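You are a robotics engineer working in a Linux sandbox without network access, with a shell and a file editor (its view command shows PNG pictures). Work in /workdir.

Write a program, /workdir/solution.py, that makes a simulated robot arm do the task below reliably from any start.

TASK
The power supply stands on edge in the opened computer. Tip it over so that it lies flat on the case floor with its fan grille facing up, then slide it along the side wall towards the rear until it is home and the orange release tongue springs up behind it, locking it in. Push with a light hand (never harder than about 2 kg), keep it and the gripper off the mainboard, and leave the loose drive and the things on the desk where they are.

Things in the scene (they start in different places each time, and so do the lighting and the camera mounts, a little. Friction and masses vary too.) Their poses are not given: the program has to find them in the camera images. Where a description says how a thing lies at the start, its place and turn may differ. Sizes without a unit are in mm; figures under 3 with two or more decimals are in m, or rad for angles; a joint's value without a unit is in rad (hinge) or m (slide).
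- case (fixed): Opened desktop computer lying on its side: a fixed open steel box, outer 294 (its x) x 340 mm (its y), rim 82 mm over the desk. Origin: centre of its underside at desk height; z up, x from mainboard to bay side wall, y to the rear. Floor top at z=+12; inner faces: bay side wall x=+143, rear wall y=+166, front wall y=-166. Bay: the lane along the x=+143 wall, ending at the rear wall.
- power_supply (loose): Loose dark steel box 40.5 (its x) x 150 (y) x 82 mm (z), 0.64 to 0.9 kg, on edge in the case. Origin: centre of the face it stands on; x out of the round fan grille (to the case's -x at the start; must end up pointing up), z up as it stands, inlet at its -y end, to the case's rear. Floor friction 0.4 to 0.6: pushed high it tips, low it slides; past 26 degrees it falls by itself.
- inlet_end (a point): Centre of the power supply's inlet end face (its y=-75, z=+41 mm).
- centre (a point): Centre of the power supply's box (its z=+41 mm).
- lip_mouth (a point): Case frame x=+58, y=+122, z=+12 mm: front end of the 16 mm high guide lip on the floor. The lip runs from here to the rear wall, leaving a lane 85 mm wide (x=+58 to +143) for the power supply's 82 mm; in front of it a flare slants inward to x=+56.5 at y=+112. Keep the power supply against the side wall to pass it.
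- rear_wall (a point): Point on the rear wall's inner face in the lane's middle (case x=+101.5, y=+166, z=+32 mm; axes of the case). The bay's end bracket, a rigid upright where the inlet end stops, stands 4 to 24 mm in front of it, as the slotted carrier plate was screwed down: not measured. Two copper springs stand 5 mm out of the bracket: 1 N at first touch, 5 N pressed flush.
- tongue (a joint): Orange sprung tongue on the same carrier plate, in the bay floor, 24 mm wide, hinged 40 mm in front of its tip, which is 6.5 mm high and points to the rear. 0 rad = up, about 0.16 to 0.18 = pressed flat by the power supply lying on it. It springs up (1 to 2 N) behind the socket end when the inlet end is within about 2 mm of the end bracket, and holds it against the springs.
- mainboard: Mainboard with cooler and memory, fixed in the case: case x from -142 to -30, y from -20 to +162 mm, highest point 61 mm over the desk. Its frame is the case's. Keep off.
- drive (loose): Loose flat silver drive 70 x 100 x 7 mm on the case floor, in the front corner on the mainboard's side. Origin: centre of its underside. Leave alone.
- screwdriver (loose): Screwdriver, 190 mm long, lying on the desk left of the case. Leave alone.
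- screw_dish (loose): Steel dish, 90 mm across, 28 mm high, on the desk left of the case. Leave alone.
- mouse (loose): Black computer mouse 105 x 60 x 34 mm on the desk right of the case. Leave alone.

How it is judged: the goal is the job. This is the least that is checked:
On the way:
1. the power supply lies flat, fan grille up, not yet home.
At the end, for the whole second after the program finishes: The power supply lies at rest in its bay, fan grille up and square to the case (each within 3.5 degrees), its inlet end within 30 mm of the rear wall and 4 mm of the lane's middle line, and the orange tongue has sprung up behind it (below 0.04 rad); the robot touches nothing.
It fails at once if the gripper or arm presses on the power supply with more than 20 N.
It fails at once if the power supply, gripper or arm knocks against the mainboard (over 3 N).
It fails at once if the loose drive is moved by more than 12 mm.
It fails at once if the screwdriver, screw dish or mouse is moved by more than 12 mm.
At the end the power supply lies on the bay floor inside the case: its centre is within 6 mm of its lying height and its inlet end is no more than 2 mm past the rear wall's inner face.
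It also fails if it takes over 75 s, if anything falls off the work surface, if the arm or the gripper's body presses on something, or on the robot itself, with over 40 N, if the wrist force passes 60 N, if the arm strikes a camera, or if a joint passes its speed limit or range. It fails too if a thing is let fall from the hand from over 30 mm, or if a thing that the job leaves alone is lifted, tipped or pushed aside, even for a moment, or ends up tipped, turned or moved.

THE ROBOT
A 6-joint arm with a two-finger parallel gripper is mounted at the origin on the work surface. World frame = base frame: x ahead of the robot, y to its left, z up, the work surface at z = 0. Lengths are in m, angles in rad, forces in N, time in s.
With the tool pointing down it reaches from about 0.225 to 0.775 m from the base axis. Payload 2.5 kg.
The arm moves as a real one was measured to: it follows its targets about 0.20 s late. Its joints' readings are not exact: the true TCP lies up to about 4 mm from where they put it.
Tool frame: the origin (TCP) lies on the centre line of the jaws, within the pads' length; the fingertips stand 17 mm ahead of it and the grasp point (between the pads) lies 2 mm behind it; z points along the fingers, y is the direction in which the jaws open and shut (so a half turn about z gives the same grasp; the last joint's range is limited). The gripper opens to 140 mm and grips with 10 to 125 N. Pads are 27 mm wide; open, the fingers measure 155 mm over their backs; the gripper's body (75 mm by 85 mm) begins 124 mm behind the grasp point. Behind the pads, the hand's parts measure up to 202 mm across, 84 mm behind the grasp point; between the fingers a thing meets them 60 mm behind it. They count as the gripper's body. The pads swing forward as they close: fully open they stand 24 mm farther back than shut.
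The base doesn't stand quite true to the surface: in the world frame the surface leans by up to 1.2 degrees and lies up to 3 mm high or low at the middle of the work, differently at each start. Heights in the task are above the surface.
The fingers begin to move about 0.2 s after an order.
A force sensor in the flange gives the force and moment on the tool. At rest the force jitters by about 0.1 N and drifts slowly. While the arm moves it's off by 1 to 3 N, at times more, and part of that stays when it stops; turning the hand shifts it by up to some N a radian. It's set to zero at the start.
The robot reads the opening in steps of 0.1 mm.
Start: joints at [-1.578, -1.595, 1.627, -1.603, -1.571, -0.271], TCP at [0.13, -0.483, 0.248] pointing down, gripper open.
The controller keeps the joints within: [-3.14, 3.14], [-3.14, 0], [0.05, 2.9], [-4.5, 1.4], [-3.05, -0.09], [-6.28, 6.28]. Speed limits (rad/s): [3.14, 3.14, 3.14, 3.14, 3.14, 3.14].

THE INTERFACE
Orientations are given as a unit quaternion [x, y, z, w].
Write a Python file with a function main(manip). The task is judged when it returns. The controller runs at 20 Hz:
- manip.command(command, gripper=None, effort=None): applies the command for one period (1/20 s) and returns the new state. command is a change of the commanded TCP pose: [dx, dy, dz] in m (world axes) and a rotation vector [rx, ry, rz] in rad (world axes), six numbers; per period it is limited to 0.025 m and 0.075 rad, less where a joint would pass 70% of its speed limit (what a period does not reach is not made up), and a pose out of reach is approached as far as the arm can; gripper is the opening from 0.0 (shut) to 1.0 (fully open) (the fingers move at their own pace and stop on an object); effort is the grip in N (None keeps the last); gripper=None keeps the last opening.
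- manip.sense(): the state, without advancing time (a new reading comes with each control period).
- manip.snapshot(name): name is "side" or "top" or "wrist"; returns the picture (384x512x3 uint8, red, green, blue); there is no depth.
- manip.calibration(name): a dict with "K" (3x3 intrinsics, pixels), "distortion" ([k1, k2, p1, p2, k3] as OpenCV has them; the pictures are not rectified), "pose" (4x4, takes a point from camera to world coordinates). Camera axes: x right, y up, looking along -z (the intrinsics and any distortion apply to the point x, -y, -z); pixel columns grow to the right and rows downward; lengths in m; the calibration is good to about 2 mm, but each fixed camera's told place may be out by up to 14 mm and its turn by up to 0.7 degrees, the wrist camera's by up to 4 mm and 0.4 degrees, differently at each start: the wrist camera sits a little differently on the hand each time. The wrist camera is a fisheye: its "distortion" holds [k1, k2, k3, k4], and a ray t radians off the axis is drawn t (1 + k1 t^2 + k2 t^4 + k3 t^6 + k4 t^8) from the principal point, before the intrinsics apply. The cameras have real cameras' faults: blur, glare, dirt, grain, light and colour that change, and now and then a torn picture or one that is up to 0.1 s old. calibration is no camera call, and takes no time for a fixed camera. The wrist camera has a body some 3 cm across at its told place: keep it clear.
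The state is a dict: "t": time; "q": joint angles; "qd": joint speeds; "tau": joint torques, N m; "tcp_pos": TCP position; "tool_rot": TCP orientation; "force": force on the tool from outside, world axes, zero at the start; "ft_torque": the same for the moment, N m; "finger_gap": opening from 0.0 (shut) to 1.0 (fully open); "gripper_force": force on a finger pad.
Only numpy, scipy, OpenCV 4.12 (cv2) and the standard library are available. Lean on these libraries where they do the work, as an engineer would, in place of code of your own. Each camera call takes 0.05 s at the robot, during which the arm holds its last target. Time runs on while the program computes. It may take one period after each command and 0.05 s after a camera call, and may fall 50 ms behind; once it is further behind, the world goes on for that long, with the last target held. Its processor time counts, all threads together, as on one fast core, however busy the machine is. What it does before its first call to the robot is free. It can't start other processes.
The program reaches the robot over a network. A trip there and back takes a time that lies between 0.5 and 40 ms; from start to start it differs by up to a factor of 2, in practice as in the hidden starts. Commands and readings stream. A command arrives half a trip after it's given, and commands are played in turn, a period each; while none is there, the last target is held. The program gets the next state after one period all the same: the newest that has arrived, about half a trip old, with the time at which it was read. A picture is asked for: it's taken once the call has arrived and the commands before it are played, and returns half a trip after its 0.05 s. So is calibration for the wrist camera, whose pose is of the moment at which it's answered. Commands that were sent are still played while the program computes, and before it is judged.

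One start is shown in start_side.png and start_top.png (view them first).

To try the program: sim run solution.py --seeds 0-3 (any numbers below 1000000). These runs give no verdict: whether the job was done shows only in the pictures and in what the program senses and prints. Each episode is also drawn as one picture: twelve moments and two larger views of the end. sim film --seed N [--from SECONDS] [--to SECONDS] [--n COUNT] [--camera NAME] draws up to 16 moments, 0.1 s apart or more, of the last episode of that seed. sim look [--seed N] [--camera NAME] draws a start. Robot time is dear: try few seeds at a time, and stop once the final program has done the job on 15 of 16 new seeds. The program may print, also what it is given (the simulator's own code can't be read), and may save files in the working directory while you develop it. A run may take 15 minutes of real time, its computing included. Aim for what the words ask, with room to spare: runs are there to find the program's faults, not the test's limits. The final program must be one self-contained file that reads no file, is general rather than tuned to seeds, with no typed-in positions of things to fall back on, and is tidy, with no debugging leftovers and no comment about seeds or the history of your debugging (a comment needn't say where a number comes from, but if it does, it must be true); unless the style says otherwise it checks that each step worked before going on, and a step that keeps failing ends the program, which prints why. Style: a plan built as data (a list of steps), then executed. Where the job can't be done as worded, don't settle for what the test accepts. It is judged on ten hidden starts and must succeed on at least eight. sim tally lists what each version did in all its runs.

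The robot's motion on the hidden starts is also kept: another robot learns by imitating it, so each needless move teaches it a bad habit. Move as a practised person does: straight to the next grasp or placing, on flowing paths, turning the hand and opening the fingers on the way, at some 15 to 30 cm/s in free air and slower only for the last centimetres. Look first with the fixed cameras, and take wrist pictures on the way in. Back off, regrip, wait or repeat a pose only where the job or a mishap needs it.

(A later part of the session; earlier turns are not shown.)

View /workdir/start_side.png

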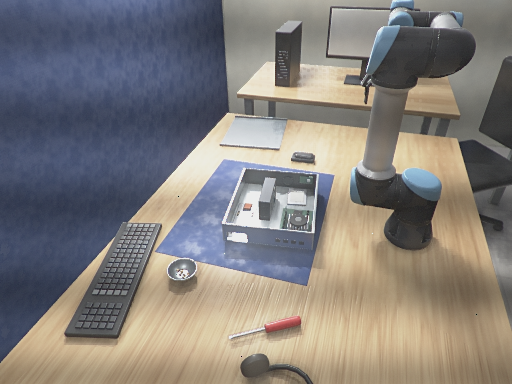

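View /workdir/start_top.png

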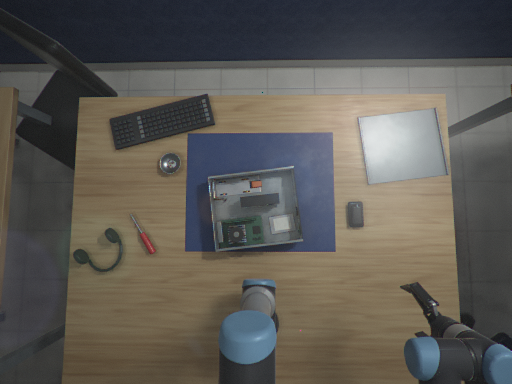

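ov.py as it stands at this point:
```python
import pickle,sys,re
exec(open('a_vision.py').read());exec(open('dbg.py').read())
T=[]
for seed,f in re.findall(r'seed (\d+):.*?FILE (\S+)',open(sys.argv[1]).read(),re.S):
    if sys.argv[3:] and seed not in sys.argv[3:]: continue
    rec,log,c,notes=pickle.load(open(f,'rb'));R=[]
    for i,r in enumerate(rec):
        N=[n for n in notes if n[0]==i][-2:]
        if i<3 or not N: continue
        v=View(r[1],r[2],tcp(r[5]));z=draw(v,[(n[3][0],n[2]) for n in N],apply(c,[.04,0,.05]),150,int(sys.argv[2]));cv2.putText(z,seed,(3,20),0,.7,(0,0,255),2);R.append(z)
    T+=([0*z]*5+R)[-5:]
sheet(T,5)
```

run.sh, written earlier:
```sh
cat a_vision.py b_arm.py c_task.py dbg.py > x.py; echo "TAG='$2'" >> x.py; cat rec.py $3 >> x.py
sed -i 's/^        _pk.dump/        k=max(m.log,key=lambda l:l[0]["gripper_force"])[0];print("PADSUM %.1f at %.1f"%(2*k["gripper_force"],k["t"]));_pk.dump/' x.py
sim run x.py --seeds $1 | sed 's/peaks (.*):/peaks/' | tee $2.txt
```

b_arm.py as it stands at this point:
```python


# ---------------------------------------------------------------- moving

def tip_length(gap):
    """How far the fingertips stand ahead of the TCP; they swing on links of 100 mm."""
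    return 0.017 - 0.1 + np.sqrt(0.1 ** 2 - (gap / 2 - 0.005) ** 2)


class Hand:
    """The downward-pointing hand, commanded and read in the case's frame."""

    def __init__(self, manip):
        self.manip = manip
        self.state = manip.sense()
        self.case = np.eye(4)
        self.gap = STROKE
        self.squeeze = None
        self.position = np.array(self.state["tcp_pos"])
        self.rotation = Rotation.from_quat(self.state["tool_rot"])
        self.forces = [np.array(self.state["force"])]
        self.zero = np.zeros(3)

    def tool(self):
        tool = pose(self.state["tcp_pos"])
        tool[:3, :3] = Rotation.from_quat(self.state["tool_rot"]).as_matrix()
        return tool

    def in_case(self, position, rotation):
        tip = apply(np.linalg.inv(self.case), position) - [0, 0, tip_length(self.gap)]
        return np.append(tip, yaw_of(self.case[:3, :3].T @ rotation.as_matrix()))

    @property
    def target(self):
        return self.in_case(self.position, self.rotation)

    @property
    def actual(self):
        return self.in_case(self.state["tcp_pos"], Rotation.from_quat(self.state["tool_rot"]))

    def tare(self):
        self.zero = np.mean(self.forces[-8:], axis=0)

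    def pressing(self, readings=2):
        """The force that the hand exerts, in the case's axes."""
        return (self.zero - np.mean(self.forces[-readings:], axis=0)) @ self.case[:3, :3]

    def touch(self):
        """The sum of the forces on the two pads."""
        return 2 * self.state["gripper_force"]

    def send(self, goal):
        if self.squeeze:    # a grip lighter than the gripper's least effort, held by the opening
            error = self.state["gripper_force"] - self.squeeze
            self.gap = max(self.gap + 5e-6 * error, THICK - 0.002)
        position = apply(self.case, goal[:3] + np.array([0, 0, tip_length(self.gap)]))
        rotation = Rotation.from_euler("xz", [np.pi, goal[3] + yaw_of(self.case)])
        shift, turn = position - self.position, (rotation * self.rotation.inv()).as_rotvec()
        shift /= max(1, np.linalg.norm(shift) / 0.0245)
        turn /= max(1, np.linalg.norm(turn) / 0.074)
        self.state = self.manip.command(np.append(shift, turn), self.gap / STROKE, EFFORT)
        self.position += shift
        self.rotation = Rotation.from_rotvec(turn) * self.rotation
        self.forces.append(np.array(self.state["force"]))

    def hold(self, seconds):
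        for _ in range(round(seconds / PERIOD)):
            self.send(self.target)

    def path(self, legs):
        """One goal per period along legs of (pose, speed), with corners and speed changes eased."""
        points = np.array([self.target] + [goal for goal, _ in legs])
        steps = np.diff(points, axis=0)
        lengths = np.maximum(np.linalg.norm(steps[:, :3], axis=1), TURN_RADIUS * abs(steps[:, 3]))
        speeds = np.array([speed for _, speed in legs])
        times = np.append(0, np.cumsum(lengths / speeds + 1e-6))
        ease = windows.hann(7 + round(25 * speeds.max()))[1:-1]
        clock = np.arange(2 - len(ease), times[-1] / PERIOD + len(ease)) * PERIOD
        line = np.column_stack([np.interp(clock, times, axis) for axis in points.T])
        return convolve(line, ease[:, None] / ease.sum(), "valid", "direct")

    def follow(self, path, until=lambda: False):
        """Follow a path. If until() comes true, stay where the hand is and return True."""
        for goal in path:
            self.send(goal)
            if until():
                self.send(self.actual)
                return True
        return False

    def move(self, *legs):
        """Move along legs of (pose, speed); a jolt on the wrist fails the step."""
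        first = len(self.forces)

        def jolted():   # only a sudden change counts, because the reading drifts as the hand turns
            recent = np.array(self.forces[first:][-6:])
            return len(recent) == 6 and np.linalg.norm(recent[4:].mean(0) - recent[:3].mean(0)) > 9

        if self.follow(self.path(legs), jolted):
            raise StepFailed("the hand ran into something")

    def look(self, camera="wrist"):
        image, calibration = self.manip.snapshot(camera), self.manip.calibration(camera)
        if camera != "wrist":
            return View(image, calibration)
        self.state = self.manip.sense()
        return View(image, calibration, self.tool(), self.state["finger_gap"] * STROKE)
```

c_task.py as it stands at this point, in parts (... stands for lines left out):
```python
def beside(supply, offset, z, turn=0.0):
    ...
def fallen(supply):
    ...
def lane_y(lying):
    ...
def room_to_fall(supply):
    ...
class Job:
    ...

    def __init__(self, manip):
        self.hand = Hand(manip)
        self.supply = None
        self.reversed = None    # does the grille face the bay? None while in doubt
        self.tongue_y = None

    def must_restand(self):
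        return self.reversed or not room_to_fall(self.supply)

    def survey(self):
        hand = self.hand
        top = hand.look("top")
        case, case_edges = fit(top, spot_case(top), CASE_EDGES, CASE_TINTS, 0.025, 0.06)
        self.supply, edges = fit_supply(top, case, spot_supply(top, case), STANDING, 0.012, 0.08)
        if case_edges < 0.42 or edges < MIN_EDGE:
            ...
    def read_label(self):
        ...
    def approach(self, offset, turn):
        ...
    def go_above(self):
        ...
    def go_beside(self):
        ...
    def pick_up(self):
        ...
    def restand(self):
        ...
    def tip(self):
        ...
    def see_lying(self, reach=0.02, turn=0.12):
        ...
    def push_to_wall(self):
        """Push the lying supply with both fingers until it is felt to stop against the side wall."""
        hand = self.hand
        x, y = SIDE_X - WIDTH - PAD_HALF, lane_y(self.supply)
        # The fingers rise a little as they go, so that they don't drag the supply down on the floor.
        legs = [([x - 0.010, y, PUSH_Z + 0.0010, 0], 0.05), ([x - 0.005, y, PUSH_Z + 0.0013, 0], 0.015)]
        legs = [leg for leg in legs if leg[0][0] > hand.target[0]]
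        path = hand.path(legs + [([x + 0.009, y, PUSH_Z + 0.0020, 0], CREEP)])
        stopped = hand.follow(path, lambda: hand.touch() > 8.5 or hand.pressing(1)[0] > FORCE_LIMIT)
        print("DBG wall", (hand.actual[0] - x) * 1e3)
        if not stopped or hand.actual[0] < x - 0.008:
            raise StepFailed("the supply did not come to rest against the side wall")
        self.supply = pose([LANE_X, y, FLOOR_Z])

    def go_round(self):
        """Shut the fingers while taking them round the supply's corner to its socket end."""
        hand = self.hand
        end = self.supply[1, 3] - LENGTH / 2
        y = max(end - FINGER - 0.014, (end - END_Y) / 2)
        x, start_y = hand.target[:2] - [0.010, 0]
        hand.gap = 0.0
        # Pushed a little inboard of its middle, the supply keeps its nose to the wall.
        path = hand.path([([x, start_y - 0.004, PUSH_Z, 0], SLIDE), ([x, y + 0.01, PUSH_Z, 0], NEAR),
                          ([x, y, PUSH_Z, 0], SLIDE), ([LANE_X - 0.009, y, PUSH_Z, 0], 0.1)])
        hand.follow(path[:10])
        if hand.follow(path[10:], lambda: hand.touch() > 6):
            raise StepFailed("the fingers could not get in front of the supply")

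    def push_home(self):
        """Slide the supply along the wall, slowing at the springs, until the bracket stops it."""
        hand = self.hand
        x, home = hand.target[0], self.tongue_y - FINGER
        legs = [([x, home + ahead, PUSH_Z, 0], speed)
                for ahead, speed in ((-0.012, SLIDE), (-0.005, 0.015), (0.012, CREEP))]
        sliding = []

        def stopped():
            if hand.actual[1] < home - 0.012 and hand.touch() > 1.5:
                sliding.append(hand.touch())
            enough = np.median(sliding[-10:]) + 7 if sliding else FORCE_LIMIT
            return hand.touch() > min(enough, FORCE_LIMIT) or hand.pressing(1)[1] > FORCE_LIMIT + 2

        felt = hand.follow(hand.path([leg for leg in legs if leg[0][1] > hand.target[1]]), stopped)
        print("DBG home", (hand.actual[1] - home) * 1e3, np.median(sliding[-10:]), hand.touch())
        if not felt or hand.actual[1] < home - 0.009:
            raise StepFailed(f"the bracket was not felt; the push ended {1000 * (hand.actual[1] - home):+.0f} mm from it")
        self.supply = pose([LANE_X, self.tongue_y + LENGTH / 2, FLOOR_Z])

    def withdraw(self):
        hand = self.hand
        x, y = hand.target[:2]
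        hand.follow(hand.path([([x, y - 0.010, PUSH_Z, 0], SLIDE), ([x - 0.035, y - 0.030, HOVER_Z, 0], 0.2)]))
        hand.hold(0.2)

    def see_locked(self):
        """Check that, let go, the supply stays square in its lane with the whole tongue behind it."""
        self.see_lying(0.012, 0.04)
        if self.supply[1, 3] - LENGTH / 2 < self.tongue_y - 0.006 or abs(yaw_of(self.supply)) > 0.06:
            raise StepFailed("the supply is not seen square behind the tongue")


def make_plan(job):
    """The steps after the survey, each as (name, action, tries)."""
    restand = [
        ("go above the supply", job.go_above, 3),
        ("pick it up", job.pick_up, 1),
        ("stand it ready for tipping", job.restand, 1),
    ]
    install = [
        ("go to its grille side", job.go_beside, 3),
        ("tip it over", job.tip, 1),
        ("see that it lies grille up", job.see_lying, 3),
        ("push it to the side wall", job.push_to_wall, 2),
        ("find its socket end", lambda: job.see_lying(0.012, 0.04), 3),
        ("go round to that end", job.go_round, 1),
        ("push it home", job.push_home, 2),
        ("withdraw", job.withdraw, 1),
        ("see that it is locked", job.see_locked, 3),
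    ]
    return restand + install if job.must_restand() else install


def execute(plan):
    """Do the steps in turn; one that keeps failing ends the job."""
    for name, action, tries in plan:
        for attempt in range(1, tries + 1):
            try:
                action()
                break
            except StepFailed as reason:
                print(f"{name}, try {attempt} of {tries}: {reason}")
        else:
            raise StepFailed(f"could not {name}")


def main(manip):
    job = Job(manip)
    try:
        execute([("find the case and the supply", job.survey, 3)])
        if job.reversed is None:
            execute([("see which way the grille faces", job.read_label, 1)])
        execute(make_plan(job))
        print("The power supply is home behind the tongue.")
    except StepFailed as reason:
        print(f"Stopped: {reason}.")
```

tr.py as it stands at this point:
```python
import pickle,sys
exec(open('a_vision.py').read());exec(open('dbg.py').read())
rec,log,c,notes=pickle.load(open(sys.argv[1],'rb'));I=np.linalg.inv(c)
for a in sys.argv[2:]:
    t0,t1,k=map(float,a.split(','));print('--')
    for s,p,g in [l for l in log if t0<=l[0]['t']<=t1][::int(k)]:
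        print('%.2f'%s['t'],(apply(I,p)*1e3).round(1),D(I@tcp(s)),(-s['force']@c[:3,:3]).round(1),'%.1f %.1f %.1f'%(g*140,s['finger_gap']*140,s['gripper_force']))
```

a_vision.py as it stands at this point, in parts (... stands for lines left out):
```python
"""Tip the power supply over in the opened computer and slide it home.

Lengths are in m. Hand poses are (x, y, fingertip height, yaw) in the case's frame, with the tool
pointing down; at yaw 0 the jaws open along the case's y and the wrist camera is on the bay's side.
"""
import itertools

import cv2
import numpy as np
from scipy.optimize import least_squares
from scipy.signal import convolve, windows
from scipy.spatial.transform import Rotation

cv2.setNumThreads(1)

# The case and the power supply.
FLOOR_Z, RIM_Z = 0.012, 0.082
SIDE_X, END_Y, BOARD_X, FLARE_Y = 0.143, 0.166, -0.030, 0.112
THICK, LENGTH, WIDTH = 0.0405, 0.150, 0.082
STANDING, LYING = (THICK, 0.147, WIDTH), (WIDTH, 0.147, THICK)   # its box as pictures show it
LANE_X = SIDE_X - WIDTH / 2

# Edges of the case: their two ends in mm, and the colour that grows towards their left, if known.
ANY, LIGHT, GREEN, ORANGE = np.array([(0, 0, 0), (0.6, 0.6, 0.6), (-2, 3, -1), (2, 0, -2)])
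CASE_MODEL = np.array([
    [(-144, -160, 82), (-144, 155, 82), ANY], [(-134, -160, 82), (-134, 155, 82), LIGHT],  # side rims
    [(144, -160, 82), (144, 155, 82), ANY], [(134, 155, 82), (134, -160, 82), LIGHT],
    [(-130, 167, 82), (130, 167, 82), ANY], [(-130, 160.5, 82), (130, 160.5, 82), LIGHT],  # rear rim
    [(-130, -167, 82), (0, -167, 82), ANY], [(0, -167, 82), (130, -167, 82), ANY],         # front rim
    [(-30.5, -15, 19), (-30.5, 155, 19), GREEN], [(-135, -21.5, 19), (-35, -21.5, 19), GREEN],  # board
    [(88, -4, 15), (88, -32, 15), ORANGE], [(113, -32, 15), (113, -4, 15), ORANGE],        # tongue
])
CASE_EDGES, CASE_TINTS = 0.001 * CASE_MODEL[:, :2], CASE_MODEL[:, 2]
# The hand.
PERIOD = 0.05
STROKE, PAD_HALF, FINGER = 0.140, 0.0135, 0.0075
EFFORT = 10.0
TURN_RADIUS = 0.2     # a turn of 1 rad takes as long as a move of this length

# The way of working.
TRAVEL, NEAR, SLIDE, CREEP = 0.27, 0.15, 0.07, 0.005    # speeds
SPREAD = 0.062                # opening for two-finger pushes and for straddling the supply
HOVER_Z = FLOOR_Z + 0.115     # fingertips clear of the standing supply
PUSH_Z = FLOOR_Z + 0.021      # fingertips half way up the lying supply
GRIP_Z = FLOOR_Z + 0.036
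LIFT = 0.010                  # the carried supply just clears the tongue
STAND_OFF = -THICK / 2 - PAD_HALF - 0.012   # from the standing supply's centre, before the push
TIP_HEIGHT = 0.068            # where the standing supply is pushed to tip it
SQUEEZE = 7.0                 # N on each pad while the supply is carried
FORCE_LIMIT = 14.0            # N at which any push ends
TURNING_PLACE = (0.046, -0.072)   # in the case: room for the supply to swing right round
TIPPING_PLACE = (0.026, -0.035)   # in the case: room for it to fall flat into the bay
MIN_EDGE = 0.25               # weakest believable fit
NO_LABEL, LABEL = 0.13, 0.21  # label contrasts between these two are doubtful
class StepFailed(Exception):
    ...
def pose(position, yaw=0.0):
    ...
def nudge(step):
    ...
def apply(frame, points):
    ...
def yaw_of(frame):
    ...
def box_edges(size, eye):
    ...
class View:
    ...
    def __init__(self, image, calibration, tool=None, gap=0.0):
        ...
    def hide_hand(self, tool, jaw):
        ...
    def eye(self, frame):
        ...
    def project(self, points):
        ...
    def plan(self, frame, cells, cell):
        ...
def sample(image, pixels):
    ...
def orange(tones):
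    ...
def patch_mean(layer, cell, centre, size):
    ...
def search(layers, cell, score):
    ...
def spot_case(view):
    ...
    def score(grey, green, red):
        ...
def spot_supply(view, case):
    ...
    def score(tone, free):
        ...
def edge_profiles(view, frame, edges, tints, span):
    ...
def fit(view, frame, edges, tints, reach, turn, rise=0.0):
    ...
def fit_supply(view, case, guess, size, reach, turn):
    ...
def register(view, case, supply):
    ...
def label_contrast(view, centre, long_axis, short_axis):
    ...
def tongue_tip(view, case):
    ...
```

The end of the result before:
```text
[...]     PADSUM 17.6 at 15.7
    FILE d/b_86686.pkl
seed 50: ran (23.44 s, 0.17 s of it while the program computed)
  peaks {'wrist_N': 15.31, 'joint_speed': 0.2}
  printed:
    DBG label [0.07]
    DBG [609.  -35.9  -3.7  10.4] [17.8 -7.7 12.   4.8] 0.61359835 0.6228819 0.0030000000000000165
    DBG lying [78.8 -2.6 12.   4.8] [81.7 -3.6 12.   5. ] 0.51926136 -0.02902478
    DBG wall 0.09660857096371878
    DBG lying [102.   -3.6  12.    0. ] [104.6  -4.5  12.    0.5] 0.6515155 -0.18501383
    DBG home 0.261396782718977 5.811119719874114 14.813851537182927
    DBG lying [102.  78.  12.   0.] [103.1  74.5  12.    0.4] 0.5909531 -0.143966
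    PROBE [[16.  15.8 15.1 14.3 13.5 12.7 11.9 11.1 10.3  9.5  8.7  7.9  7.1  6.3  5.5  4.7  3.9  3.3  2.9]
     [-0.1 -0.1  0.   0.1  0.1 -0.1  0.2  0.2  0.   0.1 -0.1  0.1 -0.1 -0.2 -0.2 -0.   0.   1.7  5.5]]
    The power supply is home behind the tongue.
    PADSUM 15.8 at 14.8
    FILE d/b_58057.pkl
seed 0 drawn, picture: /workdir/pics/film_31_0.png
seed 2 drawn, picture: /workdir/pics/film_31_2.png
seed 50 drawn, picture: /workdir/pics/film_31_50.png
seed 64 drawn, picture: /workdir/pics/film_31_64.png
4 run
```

```bash
cd /workdir; python3 tr.py d/b_37148.pkl 19.3,27.3,3; python3 tr.py d/b_86686.pkl 7.5,16,4;  python3 ov.py b.txt 400
```

View /workdir/z.png

```text
--
19.32 [ 25.8 -29.1  46.6] [ 25.1 -29.5  47.3   0.2] [7.9 4.7 0.1] 62.0 62.0 0.0
19.48 [ 30.7 -26.6  47. ] [ 25.6 -29.2  46.8   0.2] [8.2 5.  0.1] 62.0 62.0 0.0
19.62 [ 36.6 -23.7  47.5] [ 28.7 -27.6  46.9   0.1] [ 8.1  4.4 -0.1] 62.0 62.0 0.0
19.77 [ 39.7 -23.1  47.7] [ 33.8 -25.2  47.3   0.1] [8.1 4.8 0. ] 62.0 62.0 0.0
19.93 [ 41.8 -23.1  47.8] [ 37.5 -23.5  47.4   0. ] [10.6  4.1 -0.8] 62.0 62.0 1.3
20.07 [ 43.1 -23.1  47.9] [ 40.1 -22.9  47.5   0. ] [10.8  2.6  0.1] 62.0 62.0 1.4
20.23 [ 43.8 -23.1  47.9] [ 41.8 -22.8  47.6   0. ] [12.1  3.4 -0.1] 62.0 62.0 1.9
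20.38 [ 44.6 -23.1  48. ] [ 42.8 -22.9  47.6   0. ] [11.7  4.3  0.2] 62.0 62.0 1.9
20.52 [ 45.3 -23.1  48. ] [ 43.6 -23.   47.6   0. ] [11.6  4.5  0.2] 62.0 62.0 1.9
20.68 [ 46.1 -23.1  48. ] [ 44.4 -23.   47.7   0. ] [11.6  4.3  0.7] 62.0 62.0 1.9
20.82 [ 46.8 -23.1  48.1] [ 45.1 -23.   47.7   0. ] [12.   4.7  0.4] 62.0 62.0 1.9
20.98 [ 47.6 -23.1  48.1] [ 45.8 -23.   47.7   0. ] [11.9  4.6  0.9] 62.0 62.0 2.0
21.12 [ 48.3 -23.1  48.2] [ 46.6 -23.   47.7  -0. ] [12.1  4.5  0.8] 62.0 62.0 2.0
21.27 [ 49.1 -23.1  48.2] [ 47.3 -23.   47.7  -0. ] [12.1  4.3  0.8] 62.0 62.0 2.0
21.43 [ 49.8 -23.1  48.2] [ 48.  -23.   47.7  -0. ] [12.   4.2  1. ] 62.0 62.0 2.0
21.57 [ 50.5 -23.1  48.3] [ 48.8 -23.   47.8  -0. ] [12.1  4.2  1.5] 62.0 62.0 2.0
21.73 [ 51.3 -23.1  48.3] [ 49.5 -23.   47.8  -0. ] [12.   4.5  1.5] 62.0 62.0 1.9
21.88 [ 52.  -23.1  48.3] [ 50.1 -23.   47.7   0. ] [14.9  5.   0.9] 62.0 62.0 3.4
22.15 [ 50.1 -23.1  47.7] [ 50.1 -23.2  47.5   0. ] [14.3  5.3 -0.6] 0.0 62.0 3.0
22.30 [ 47.9 -24.1  48.2] [ 49.9 -23.2  47.6   0. ] [9.9 4.9 0.8] 0.0 62.0 0.9
22.45 [ 42.7 -31.1  49.3] [ 48.7 -23.8  48.    0. ] [7.6 4.  0.1] 0.0 35.5 0.0
22.60 [ 40.2 -48.7  49.9] [ 45.  -28.4  48.8   0. ] [ 8.4  3.8 -0.2] 0.0 0.7 0.0
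22.75 [ 40.1 -71.   49.9] [ 41.9 -41.2  49.6   0. ] [ 8.1  3.6 -0.3] 0.0 0.0 0.0
22.90 [ 40.1 -93.2  49.9] [ 40.7 -60.5  49.8   0. ] [ 7.9  3.6 -0.1] 0.0 0.0 0.0
23.05 [  40.6 -111.3   49.9] [ 40.5 -82.   49.9   0. ] [ 8.7  5.  -0.9] 0.0 0.0 0.0
23.20 [  46.1 -119.8   49.9] [  40.7 -101.5   49.9   -0. ] [ 9.1  4.5 -0.2] 0.0 0.0 0.0
23.35 [  59.  -121.2   49.9] [  44.1 -114.1   49.9   -0. ] [8.2 4.5 0.1] 0.0 0.0 0.0
23.50 [  74.  -121.3   49.9] [  53.6 -119.3   49.9   -0. ] [8.7 4.1 0.5] 0.0 0.0 0.0
23.65 [  87.  -121.3   49.9] [  66.9 -120.9   50.    -0. ] [8.7 5.2 0.3] 0.0 0.0 0.0
23.80 [  92.6 -121.3   49.9] [  80.2 -121.2   49.9   -0. ] [7.4 4.3 0.3] 0.0 0.0 0.0
23.95 [  93.  -121.1   49.9] [  88.7 -121.3   49.9    0. ] [7.3 4.6 0.4] 0.0 0.0 0.0
24.10 [  93.  -117.1   49.9] [  91.9 -121.1   49.8   -0. ] [7.8 4.8 0.4] 0.0 0.0 0.0
24.25 [  93.  -107.3   49.9] [  92.7 -118.7   49.8   -0. ] [ 7.4  5.  -0.1] 0.0 0.0 0.0
24.40 [ 93.  -96.8  49.9] [  93.  -111.6   49.9   -0. ] [ 8.7 11.4 -1.4] 0.0 -0.0 3.1
24.55 [ 93.  -86.3  49.9] [  93.  -102.8   50.    -0. ] [ 8.2 10.5 -1. ] 0.0 -0.0 2.7
24.70 [ 93.  -75.8  49.9] [ 93.1 -92.6  50.1  -0. ] [ 9.  11.1 -1.3] 0.0 -0.0 2.9
24.85 [ 93.  -65.3  49.9] [ 93.1 -82.2  50.2  -0. ] [ 8.2 11.7 -1.9] 0.0 -0.0 3.2
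25.00 [ 93.  -54.8  49.9] [ 93.2 -71.8  50.3  -0. ] [ 8.7 12.4 -2.8] 0.0 -0.0 3.4
25.15 [ 93.  -44.3  49.9] [ 93.2 -61.4  50.3  -0. ] [ 9.1 13.2 -3.9] 0.0 -0.0 3.8
25.30 [ 93.  -33.8  49.9] [ 93.3 -51.1  50.4  -0.1] [ 9.6 13.9 -5.2] 0.0 -0.0 4.3
25.45 [ 93.  -23.3  49.9] [ 93.3 -40.7  50.5  -0.1] [10.1 14.6 -5.8] 0.0 -0.0 4.7
25.60 [ 93.  -13.4  49.9] [ 93.3 -30.4  50.6  -0.1] [ 9.8 16.4 -6.3] 0.0 -0.0 5.4
25.75 [93.  -8.  49.9] [ 93.3 -20.5  50.6  -0.1] [11.2 16.4 -8.5] 0.0 -0.0 5.7
25.90 [93.  -5.7 49.9] [ 93.3 -13.3  50.7  -0.1] [11.  16.7 -8. ] 0.0 -0.0 5.9
26.05 [93.  -3.5 49.9] [93.3 -9.4 50.7 -0.1] [11.2 17.4 -9. ] 0.0 -0.0 6.1
26.20 [93.  -2.1 49.9] [93.3 -6.9 50.8 -0.1] [11.4 18.1 -8.5] 0.0 -0.0 6.3
26.35 [93.  -1.3 49.9] [93.3 -5.  50.8 -0.1] [11.2 17.5 -8.9] 0.0 -0.0 6.1
26.50 [93.  -0.6 49.9] [93.4 -3.9 50.8 -0.1] [11.6 17.7 -9.3] 0.0 -0.0 6.2
26.65 [93.   0.2 49.9] [93.3 -3.1 50.8 -0.1] [11.5 17.8 -9.1] 0.0 -0.0 6.2
26.80 [93.   0.9 49.9] [93.4 -2.5 50.8 -0.1] [11.5 19.5 -9.1] 0.0 -0.0 7.0
26.95 [93.4 -2.4 50.8] [93.4 -1.9 50.8 -0.1] [11.5 19.5 -8.7] 0.0 -0.0 7.1
27.10 [93.3 -4.3 50.9] [93.3 -2.5 50.9 -0.1] [ 9.7 11.  -3.6] 0.0 -0.0 3.0
27.25 [ 91.2 -10.3  56.1] [93.3 -3.4 50.9 -0.1] [7.4 4.8 0.7] 0.0 -0.0 0.0
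--
7.53 [ 36.8 -11.6  47.6] [ 25.6 -11.6  47.    0.3] [ 3.  -2.3  1.1] 62.0 62.0 1.2
7.72 [ 40.6 -11.6  47.7] [ 34.3 -11.6  47.2   0.1] [ 3.1 -1.9  2.1] 62.0 62.0 1.2
7.92 [ 42.8 -11.6  47.9] [ 39.1 -11.6  47.4   0. ] [ 3.8 -1.9  1.7] 62.0 62.0 1.4
8.12 [ 43.9 -11.6  47.9] [ 41.7 -11.6  47.5   0. ] [ 3.5 -2.2  1.3] 62.0 62.0 1.4
8.32 [ 44.9 -11.6  48. ] [ 43.1 -11.6  47.5   0. ] [ 3.8 -2.1  1.9] 62.0 62.0 1.4
8.53 [ 45.9 -11.6  48. ] [ 44.1 -11.6  47.6   0. ] [ 3.4 -1.9  2. ] 62.0 62.0 1.4
8.72 [ 46.9 -11.6  48.1] [ 45.1 -11.6  47.7   0. ] [ 3.5 -1.8  2.2] 62.0 62.0 1.4
8.93 [ 47.9 -11.6  48.1] [ 46.1 -11.6  47.7   0. ] [ 3.6 -1.8  2.1] 62.0 62.0 1.4
9.12 [ 48.9 -11.6  48.2] [ 47.1 -11.6  47.8   0. ] [ 3.4 -1.7  2. ] 62.0 62.0 1.4
9.32 [ 49.9 -11.6  48.2] [ 48.1 -11.6  47.8   0. ] [ 3.5 -1.7  1.9] 62.0 62.0 1.4
9.53 [ 50.9 -11.6  48.3] [ 49.1 -11.6  47.9   0. ] [ 4.  -1.4  1.8] 62.0 62.0 1.4
9.72 [ 51.8 -11.6  48.3] [ 49.7 -11.7  47.7   0. ] [ 7.5 -0.8  2. ] 62.0 62.0 3.3
10.06 [ 49.8 -11.7  47.5] [ 49.8 -11.8  47.3   0. ] [ 6.5 -0.5  1.4] 0.0 62.0 2.8
10.26 [ 45.9 -14.   48.4] [ 49.5 -11.8  47.4   0. ] [ 1.8 -2.5  0.1] 0.0 61.1 0.6
10.46 [ 40.3 -30.5  49.8] [ 46.3 -14.4  48.3   0. ] [ 0.4 -2.6 -0. ] 0.0 12.7 0.0
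10.66 [ 39.9 -59.6  49.9] [ 41.7 -28.9  49.5   0. ] [-0.  -3.4  0.6] 0.0 0.0 0.0
10.86 [ 39.9 -88.4  49.9] [ 40.4 -55.1  49.8   0. ] [ 0.8 -2.3 -0.6] 0.0 0.0 0.0
11.06 [  43.4 -105.6   49.9] [ 40.2 -82.9  49.9  -0. ] [ 0.8 -2.  -0.4] 0.0 0.0 0.0
11.26 [  59.7 -108.4   49.9] [  43.8 -101.3   49.8   -0. ] [ 0.9 -2.1  0.1] 0.0 0.0 0.0
11.46 [  79.5 -108.4   49.9] [  57.5 -107.2   50.    -0. ] [ 1.1 -2.1 -0.2] 0.0 0.0 0.0
11.66 [  91.7 -108.4   49.9] [  75.8 -108.3   50.    -0. ] [ 0.7 -2.1  0.1] 0.0 0.0 0.0
11.86 [  93.  -108.3   49.9] [  88.6 -108.4   49.9    0. ] [ 0.5 -1.9 -0. ] 0.0 0.0 0.0
12.06 [  93.  -101.3   49.9] [  92.3 -108.    49.8   -0. ] [ 0.7 -1.6  0.2] 0.0 0.0 0.0
12.26 [ 93.  -87.4  49.9] [  92.9 -101.8   49.9   -0. ] [ 0.2 -1.   0.2] 0.0 0.0 0.0
12.46 [ 93.  -73.4  49.9] [ 93.  -90.1  49.9  -0. ] [ 0.6  3.2 -0.7] 0.0 -0.0 2.1
12.66 [ 93.  -59.4  49.9] [ 93.2 -76.5  50.   -0. ] [ 0.7  3.8 -2.6] 0.0 -0.0 2.5
12.86 [ 93.  -45.4  49.9] [ 93.3 -62.7  50.2  -0. ] [ 1.8  4.1 -4.4] 0.0 -0.0 3.2
13.06 [ 93.  -31.4  49.9] [ 93.3 -48.8  50.2  -0. ] [ 1.4  5.3 -4.9] 0.0 -0.0 3.4
13.26 [ 93.  -18.3  49.9] [ 93.4 -34.9  50.3  -0. ] [ 2.2  5.7 -5.9] 0.0 -0.0 4.1
13.46 [ 93.  -12.5  49.9] [ 93.4 -22.   50.3  -0. ] [ 1.3  5.5 -5.1] 0.0 -0.0 3.4
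13.66 [93.  -9.5 49.9] [ 93.4 -14.9  50.3  -0. ] [ 0.9  5.5 -5.6] 0.0 -0.0 3.7
13.86 [93.  -7.5 49.9] [ 93.4 -11.2  50.3  -0. ] [ 1.   6.1 -5.2] 0.0 -0.0 3.7
14.06 [93.  -6.5 49.9] [93.3 -8.8 50.2 -0. ] [ 1.1  5.  -4.7] 0.0 -0.0 3.2
14.26 [93.  -5.5 49.9] [93.4 -7.6 50.3 -0. ] [ 1.1  4.9 -4.9] 0.0 -0.0 3.4
14.46 [93.  -4.5 49.9] [93.4 -6.7 50.3 -0. ] [ 1.   6.2 -4.9] 0.0 -0.0 4.0
14.66 [93.  -3.5 49.9] [93.4 -5.9 50.3 -0. ] [ 0.9  6.8 -5.3] 0.0 -0.0 4.5
14.86 [93.  -2.5 49.9] [93.4 -5.  50.3 -0. ] [ 1.4  8.  -5.2] 0.0 -0.0 4.9
15.06 [93.  -1.5 49.9] [93.4 -4.1 50.3 -0. ] [ 1.6  9.3 -5.5] 0.0 -0.0 5.6
15.26 [93.  -0.5 49.9] [93.4 -3.3 50.3 -0.1] [ 1.9 10.2 -5.7] 0.0 -0.0 6.0
15.46 [93.   0.5 49.9] [93.4 -2.4 50.3 -0.1] [ 1.7 11.  -6.2] 0.0 -0.0 6.4
15.66 [93.4 -2.1 50.3] [93.4 -1.9 50.3 -0.1] [ 2.3 15.6 -6.5] 0.0 -0.0 8.8
15.86 [93.1 -5.7 51.1] [93.5 -2.7 50.4 -0.1] [ 1.8  4.6 -2.8] 0.0 -0.0 3.3
```

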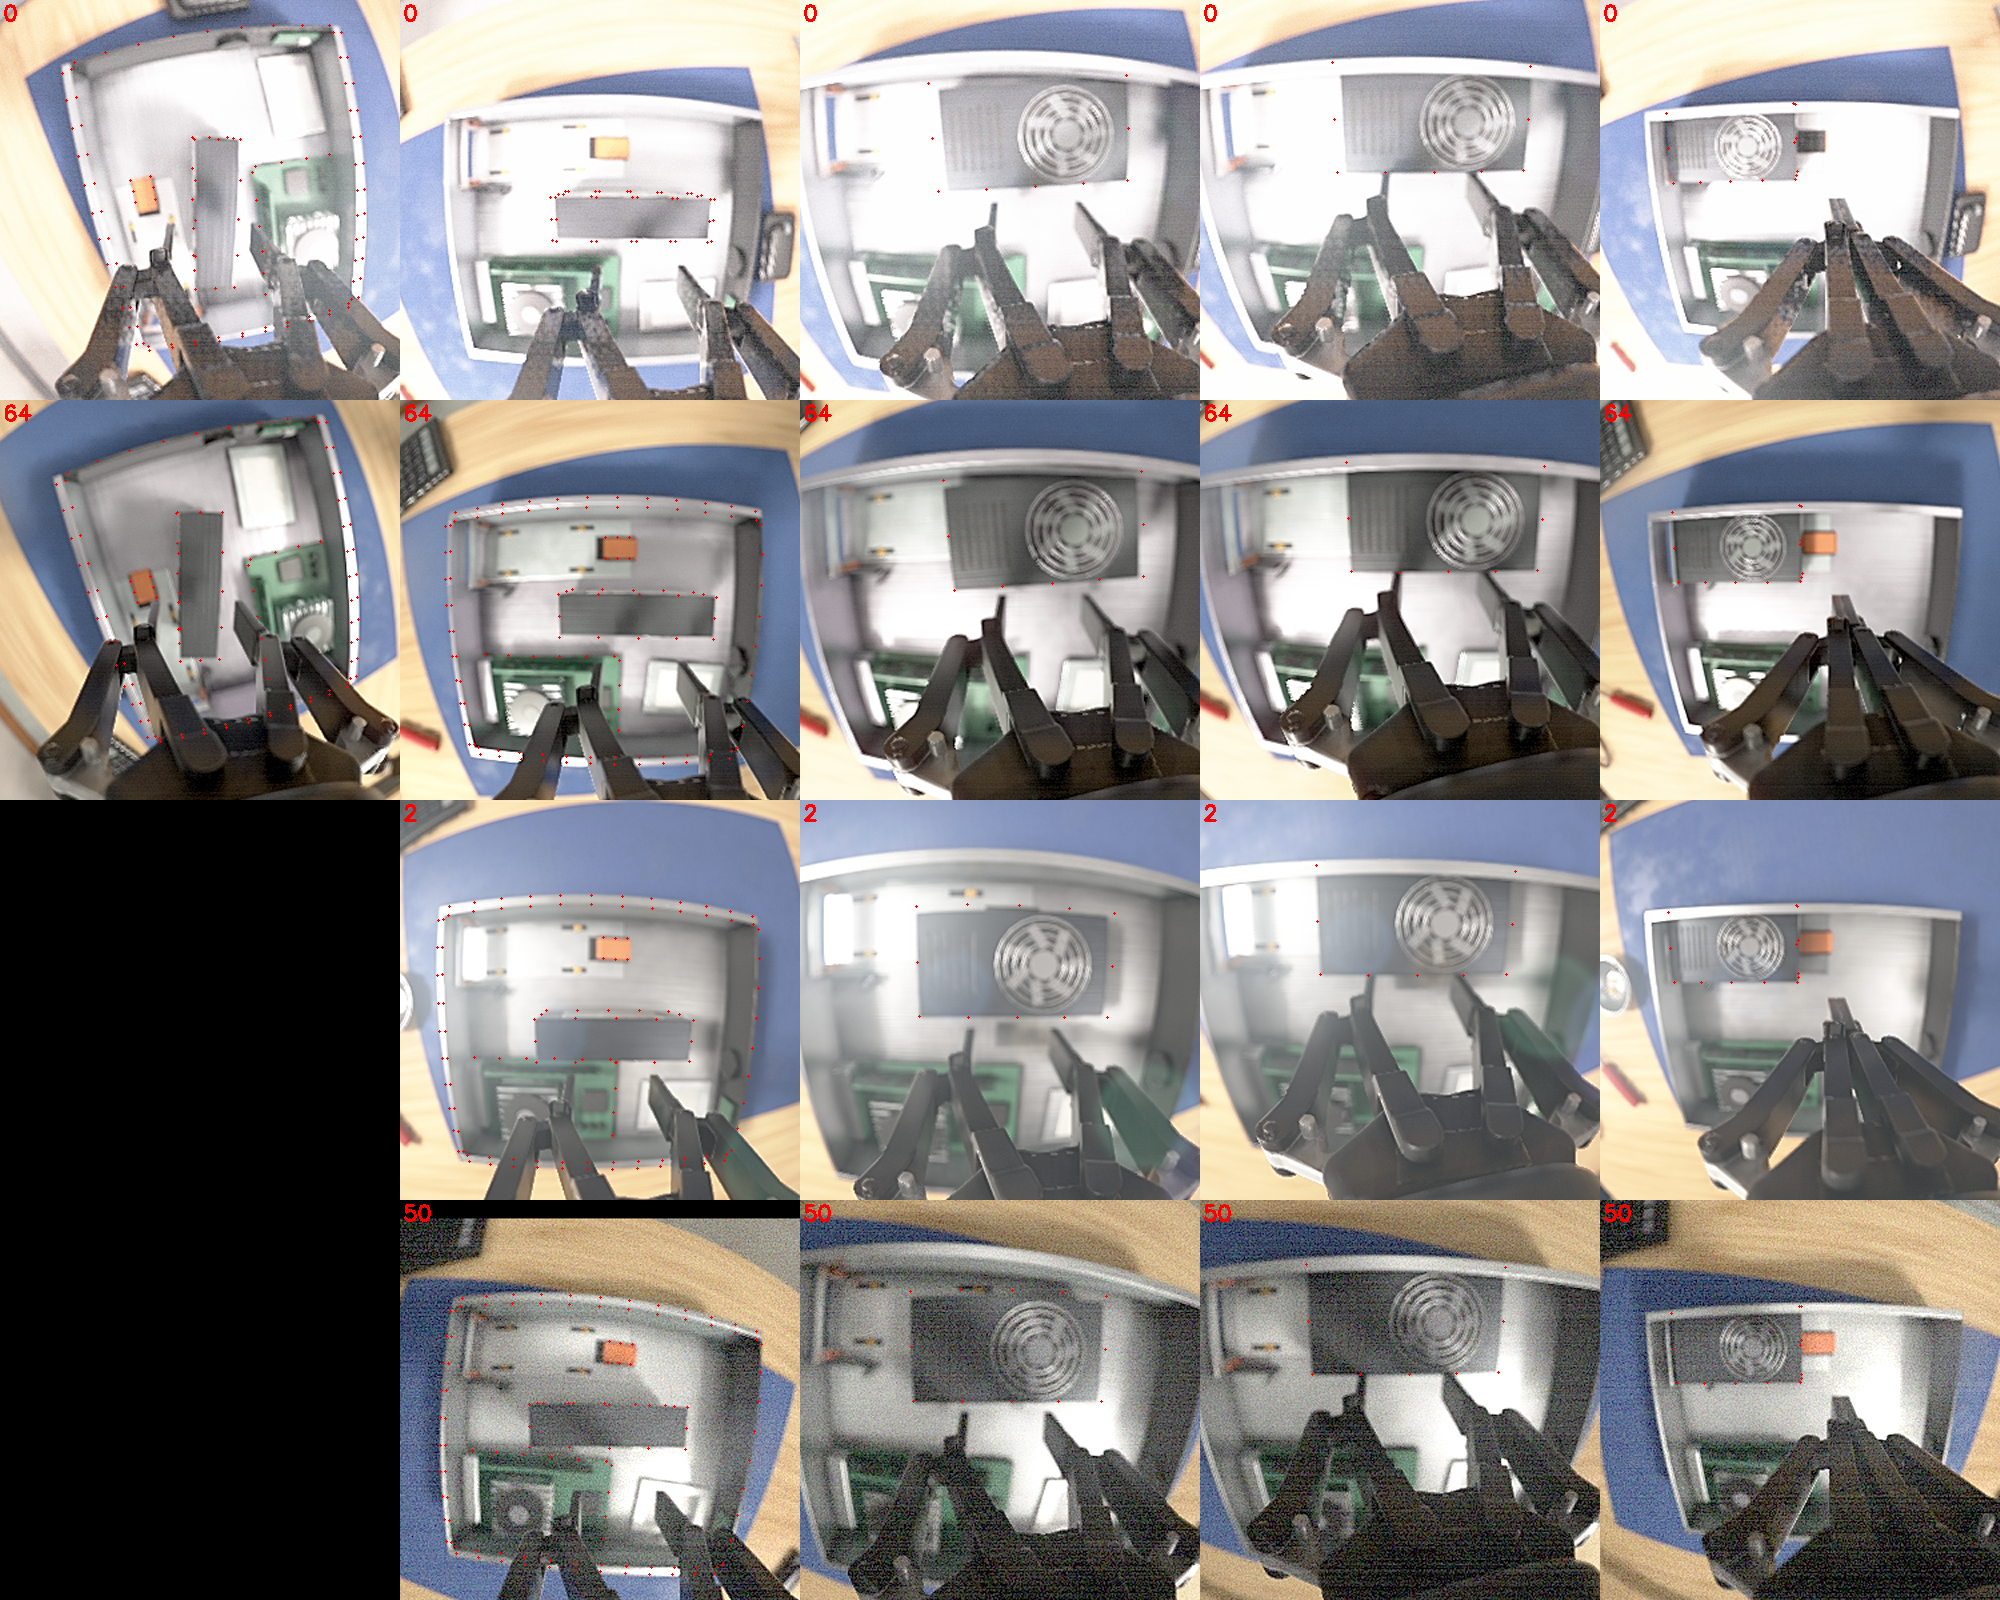

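```bash
cd /workdir; python3 - <<'E'
s=open('b_arm.py').read()
s=s.replace('''    def follow(''','''    def yielding(self, path, force):
        """A path along y that gives way in x and z, so as to exert about the given force there."""
        give = np.zeros(3)
        for goal in path:
            give = np.clip(give + 1.5e-5 * (force - self.pressing()) * [1, 0, 1], -0.002, 0.002)
            yield goal + np.append(give, 0)

    def follow(''')
open('b_arm.py','w').write(s)
s=open('c_task.py').read()
s=s.replace("([x - 0.005, y, PUSH_Z + 0.0013, 0], 0.015)","([x - 0.003, y, PUSH_Z + 0.0013, 0], 0.012)")
a=s.index("        x, home = hand.target[0]");b=s.index("        sliding = []")
s=s[:a]+'''        (x, start, z, _), home = hand.target, self.tongue_y - FINGER
        # The fingers rise about as steeply as the floor can lean, so as not to drag the supply down.
        legs = [([x, y, z + 0.018 * (y - start), 0], speed) for y, speed in
                ((home - 0.012, SLIDE), (home - 0.004, 0.012), (home + 0.012, CREEP)) if y > start]
'''+s[b:]
s=s.replace("np.median(sliding[-10:]) + 7 if","np.median(sliding[-10:]) + 6.5 if")
s=s.replace("hand.follow(hand.path([leg for leg in legs if leg[0][1] > hand.target[1]]), stopped)","bool(legs) and hand.follow(hand.yielding(hand.path(legs), (0.5, 0, 1.0)), stopped)")
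s=s.replace('''f"the bracket was not felt; the push ended {1000 * (hand.actual[1] - home):+.0f} mm from it"''','''"the supply was not felt to stop where the bracket should be"''')
s=s.replace('''could not get in front of the supply")
''','''could not get in front of the supply")
        hand.tare()
''')
s=s.replace('''        self.supply = pose([LANE_X, self.tongue_y + LENGTH / 2, FLOOR_Z])
''','')
a=s.index("    def withdraw(");b=s.index("def main(")
s=s[:a]+'''    def withdraw(self):
        hand = self.hand
        back, up = hand.target + [(0, -0.010, 0, 0), (-0.035, -0.035, HOVER_Z - PUSH_Z, 0)]
        hand.follow(hand.path([(back, SLIDE), (up, 0.2)]))
        hand.hold(0.2)

    def see_locked(self):
        """Check that the tongue shows orange; held down, it is sunk in its dark slot."""
        if all(tongue_tip(self.hand.look(), self.hand.case) is None for _ in range(2)):
            raise StepFailed("the tongue has not sprung up")

    def push_again(self):
        self.hand.move(([PUSH_X, self.tongue_y - FINGER - 0.025, PUSH_Z, 0], NEAR))
        self.hand.tare()
        self.push_home()
        self.withdraw()


Step = namedtuple("Step", "name action tries remedy", defaults=(1, None))


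def make_plan(job):
    """The steps from the surveyed scene to the locked supply."""
    restand = [
        Step("go above the supply", job.go_above, 3),
        Step("pick it up", job.pick_up),
        Step("stand it ready for tipping", job.restand),
    ]
    install = [
        Step("go to its grille side", job.go_beside, 3),
        Step("tip it over", job.tip),
        Step("see that it lies grille up", job.see_lying, 3),
        Step("push it to the side wall", job.push_to_wall, 2),
        Step("find its socket end", lambda: job.see_lying(0.012, 0.04), 3),
        Step("go round to that end", job.go_round),
        Step("push it home", job.push_home, 2),
        Step("withdraw", job.withdraw),
        Step("see that it is locked", job.see_locked, 2, job.push_again),
    ]
    return restand + install if job.reversed or not room_to_fall(job.supply) else install


def execute(plan):
    """Do the steps in turn, with a step's remedy before each retry; one that keeps failing ends it."""
    for step in plan:
        for attempt in range(1, step.tries + 1):
            try:
                if attempt > 1 and step.remedy:
                    step.remedy()
                step.action()
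                break
            except StepFailed as reason:
                print(f"{step.name}, try {attempt} of {step.tries}: {reason}")
        else:
            raise StepFailed(f"could not {step.name}")


'''+s[b:]
s=s.replace('execute([("find','execute([Step("find').replace('execute([("see which way the grille faces", job.read_label, 1)','execute([Step("see which way the grille faces", job.read_label)')
s=s.replace('''    def must_restand(self):
        return self.reversed or not room_to_fall(self.supply)

''','').replace("is home behind the tongue.","is home and the tongue is up.")
s=s.replace("        # Pushed a little inboard of its middle, the supply keeps its nose to the wall.\n","").replace("LANE_X - 0.009","PUSH_X")
open('c_task.py','w').write(s)
s=open('a_vision.py').read()
s=s.replace("import itertools\n","import itertools\nfrom collections import namedtuple\n").replace("0.07, 0.005 ","0.07, 0.004 ")
s=s.replace("GRIP_Z = ","PUSH_X = LANE_X - 0.009       # pushed inboard of its middle, it keeps its nose to the wall\nGRIP_Z = ")
s=s.replace("(WIDTH, 0.147, THICK)","(WIDTH, 0.145, THICK)").replace("(THICK, 0.147, WIDTH)","(THICK, 0.146, WIDTH)")
open('a_vision.py','w').write(s)
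E
cat > t8.py <<'E'
exec(open('a_vision.py').read());exec(open('dbg.py').read())
import pickle,glob
for f in sorted(glob.glob('d/b_*')):
    rec,log,c,n=pickle.load(open(f,'rb'));r=rec[-1];print(f,tongue_tip(View(r[1],r[2],tcp(r[5])),c))
for seed,f in zip('78 11 37R 1 64R 14'.split(),sorted(glob.glob('d/r_*'))):
    rec=pickle.load(open(f,'rb'))[0];v=View(*rec[0][1:3])
    c0,q=fit(v,spot_case(v),CASE_EDGES,CASE_TINTS,.025,.06);s0,q=fit_supply(v,c0,spot_supply(v,c0),STANDING,.012,.08)
    r=rec[7];v=View(r[1],r[2],tcp(r[5]));F=register(v,c0,s0)@s0@pose([THICK/2,0,WIDTH/2]);print(seed,label_contrast(v,F[:3,3],F[:3,1],F[:3,2]))
E
python3 t8.py; bash run.sh 0,2,37,78,31,57 c
```

```text
d/b_37148.pkl None
d/b_58057.pkl 0.0010000000000000182
d/b_86686.pkl 0.002000000000000019
d/b_93783.pkl -0.0004999999999999831
78 -0.15370463
11 0.3428352
37R 0.04627185
1 0.21075635
64R -0.045222133
14 0.5722683
seed 0: ran (30.56 s, 0.18 s of it while the program computed)
  peaks {'wrist_N': 12.55, 'joint_speed': 0.42}
  printed:
    DBG label [0.74 0.21]
    DBG [584.4 -64.5   5.5 -10.8] [24.6  8.4 12.  -9.9] 0.5745596 0.42654896 0.009500000000000017
    DBG held 14.97432991862297 [-0.02 -0.33  9.45] 0.04005499944560232
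    DBG landed 1.1547531678461065
    DBG [579.6 -63.8   6.4 -11.2] [ 28.2 -32.8  12.    0.2] 0.5284688 0.37564102 0.010000000000000018
    DBG lying [ 89.4 -32.6  12.    0.2] [ 94.6 -30.6  12.    3.7] 0.40532872 -0.0042842105
    DBG wall 2.6497492432158154
    DBG lying [102.  -30.6  12.    0. ] [106.4 -31.3  12.    0.6] 0.4290353 -0.2866244
    DBG home -1.8068013918782644 4.559803678421304 12.03758418560028
    The power supply is home and the tongue is up.
    PADSUM 15.0 at 7.4
    FILE d/c_37148.pkl
seed 2: ran (18.74 s, 0.19 s of it while the program computed)
  peaks {'wrist_N': 11.99, 'joint_speed': 0.25}
  printed:
    DBG label [0.06 0.  ]
    DBG [450.2  59.9   2.4  -9.5] [  7.4 -11.2  12.    0.8] 0.55113506 0.5058392 0.004500000000000018
    DBG lying [ 68.6 -10.3  12.    0.8] [ 69.7 -10.5  12.    0.5] 0.42217913 -0.08328678
    DBG wall 2.4413866862145195
    DBG lying [102.  -10.5  12.    0. ] [103.5 -10.5  12.   -0.3] 0.44275188 -0.123024054
    DBG home 0.6905530551456831 3.631543884112034 11.347911588381976
    The power supply is home and the tongue is up.
    PADSUM 12.2 at 16.0
    FILE d/c_86686.pkl
seed 37: ran (29.18 s, 0.17 s of it while the program computed)
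  peaks {'wrist_N': 12.02, 'joint_speed': 0.42}
  printed:
    DBG label [0.55]
    DBG [508.8  96.1   0.8   5.4] [ 30.  -67.8  12.   15.9] 0.6042673 0.45406368 -0.004499999999999983
    DBG held 14.701325297355652 [0.27 0.29 7.08] 0.04007415371149779
    DBG landed 3.274583052230523
    DBG [506.9  95.   -4.8   4.5] [ 27.5 -33.7  12.    0.6] 0.5606007 0.55284536 0.0015000000000000187
    DBG lying [ 88.8 -33.1  12.    0.6] [ 94.8 -30.   12.    3.9] 0.49735218 -0.050993204
    DBG wall 0.0827274955809143
    DBG lying [102. -30.  12.   0.] [103.6 -31.   12.   -0.1] 0.577622 -0.13084619
    DBG home 0.5063913393928525 2.3742604603077666 10.260442740982398
    The power supply is home and the tongue is up.
    PADSUM 14.8 at 6.8
    FILE d/c_30342.pkl
seed 78: ran (26.02 s, 0.15 s of it while the program computed)
  peaks {'wrist_N': 12.46, 'joint_speed': 0.44}
  printed:
    DBG label [ 0.08 -0.08]
    DBG [467.9  75.    1.8   8.4] [  5.  -74.9  12.   -5.2] 0.6575515 0.3780808 0.0010000000000000182
    DBG held 12.812250852584839 [-0.33 -0.25  8.24] 0.04008722694978118
    DBG landed 5.776708014747708
    DBG [466.3  73.7   2.6   8. ] [ 25.  -23.9  12.    0.3] 0.6627629 0.550977 0.002000000000000019
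    DBG lying [ 86.3 -23.5  12.    0.3] [ 90.3 -20.7  12.    2.8] 0.5378951 -0.06985902
    DBG wall 2.120818226224175
    DBG lying [102.  -20.7  12.    0. ] [103.8 -20.8  12.   -0. ] 0.5043925 -0.11187694
    DBG home 1.0241363211067638 3.3628720126580447 11.23816218227148
    The power supply is home and the tongue is up.
    PADSUM 16.2 at 8.8
    FILE d/c_65809.pkl
seed 31: ran (16.58 s, 0.07 s of it while the program computed)
  peaks {'wrist_N': 12.94, 'joint_speed': 0.23}
  printed:
    DBG label [0.05 0.04]
    DBG [437.6 -83.7   0.5  -0.7] [ 7.8 15.5 12.   0.8] 0.6063676 0.5861071 -0.008999999999999984
    DBG lying [69.  16.4 12.   0.8] [72.8 14.2 12.  -1.6] 0.6269959 -0.14044274
    DBG wall -2.8867616862190415
    DBG lying [102.   14.2  12.    0. ] [102.9  13.4  12.   -0.1] 0.7026425 -0.34640792
    DBG home 2.385914292817325 2.847729658587923 10.504680164158344
    The power supply is home and the tongue is up.
    PADSUM 11.3 at 13.8
    FILE d/c_90742.pkl
seed 57: ran (21.44 s, 0.16 s of it while the program computed)
  peaks {'wrist_N': 15.75, 'joint_speed': 0.26}
  printed:
    numpy/_core/fromnumeric.py:3860: RuntimeWarning: Mean of empty slice.
      return _methods._mean(a, axis=axis, dtype=dtype,
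    numpy/_core/_methods.py:144: RuntimeWarning: invalid value encountered in scalar divide
      ret = ret.dtype.type(ret / rcount)
    DBG label [0.12 0.  ]
    DBG [437.7  61.3   4.4  -3.5] [ 19.6 -10.2  12.   -2.9] 0.6232335 0.53964555 -0.005999999999999981
    DBG lying [ 80.8 -13.2  12.   -2.9] [ 83.2 -14.3  12.   -3.2] 0.57578933 -0.07172274
    DBG wall -2.403959213701956
    DBG lying [102.  -14.3  12.    0. ] [104.2 -14.2  12.    0.1] 0.6655905 -0.19384368
    DBG home -2.1837607334357947 3.3461544520469033 11.747141410878612
    see that it is locked, try 1 of 2: the tongue has not sprung up
    DBG home -1.9255448838926998 nan 15.258061091881245
    see that it is locked, try 2 of 2: the tongue has not sprung up
    Stopped: could not see that it is locked.
    PADSUM 16.2 at 18.6
    FILE d/c_23210.pkl
seed 0 drawn, picture: /workdir/pics/film_37_0.png
seed 2 drawn, picture: /workdir/pics/film_37_2.png
seed 31 drawn, picture: /workdir/pics/film_37_31.png
seed 37 drawn, picture: /workdir/pics/film_37_37.png
seed 57 drawn, picture: /workdir/pics/film_37_57.png
seed 78 drawn, picture: /workdir/pics/film_37_78.png
6 run
```

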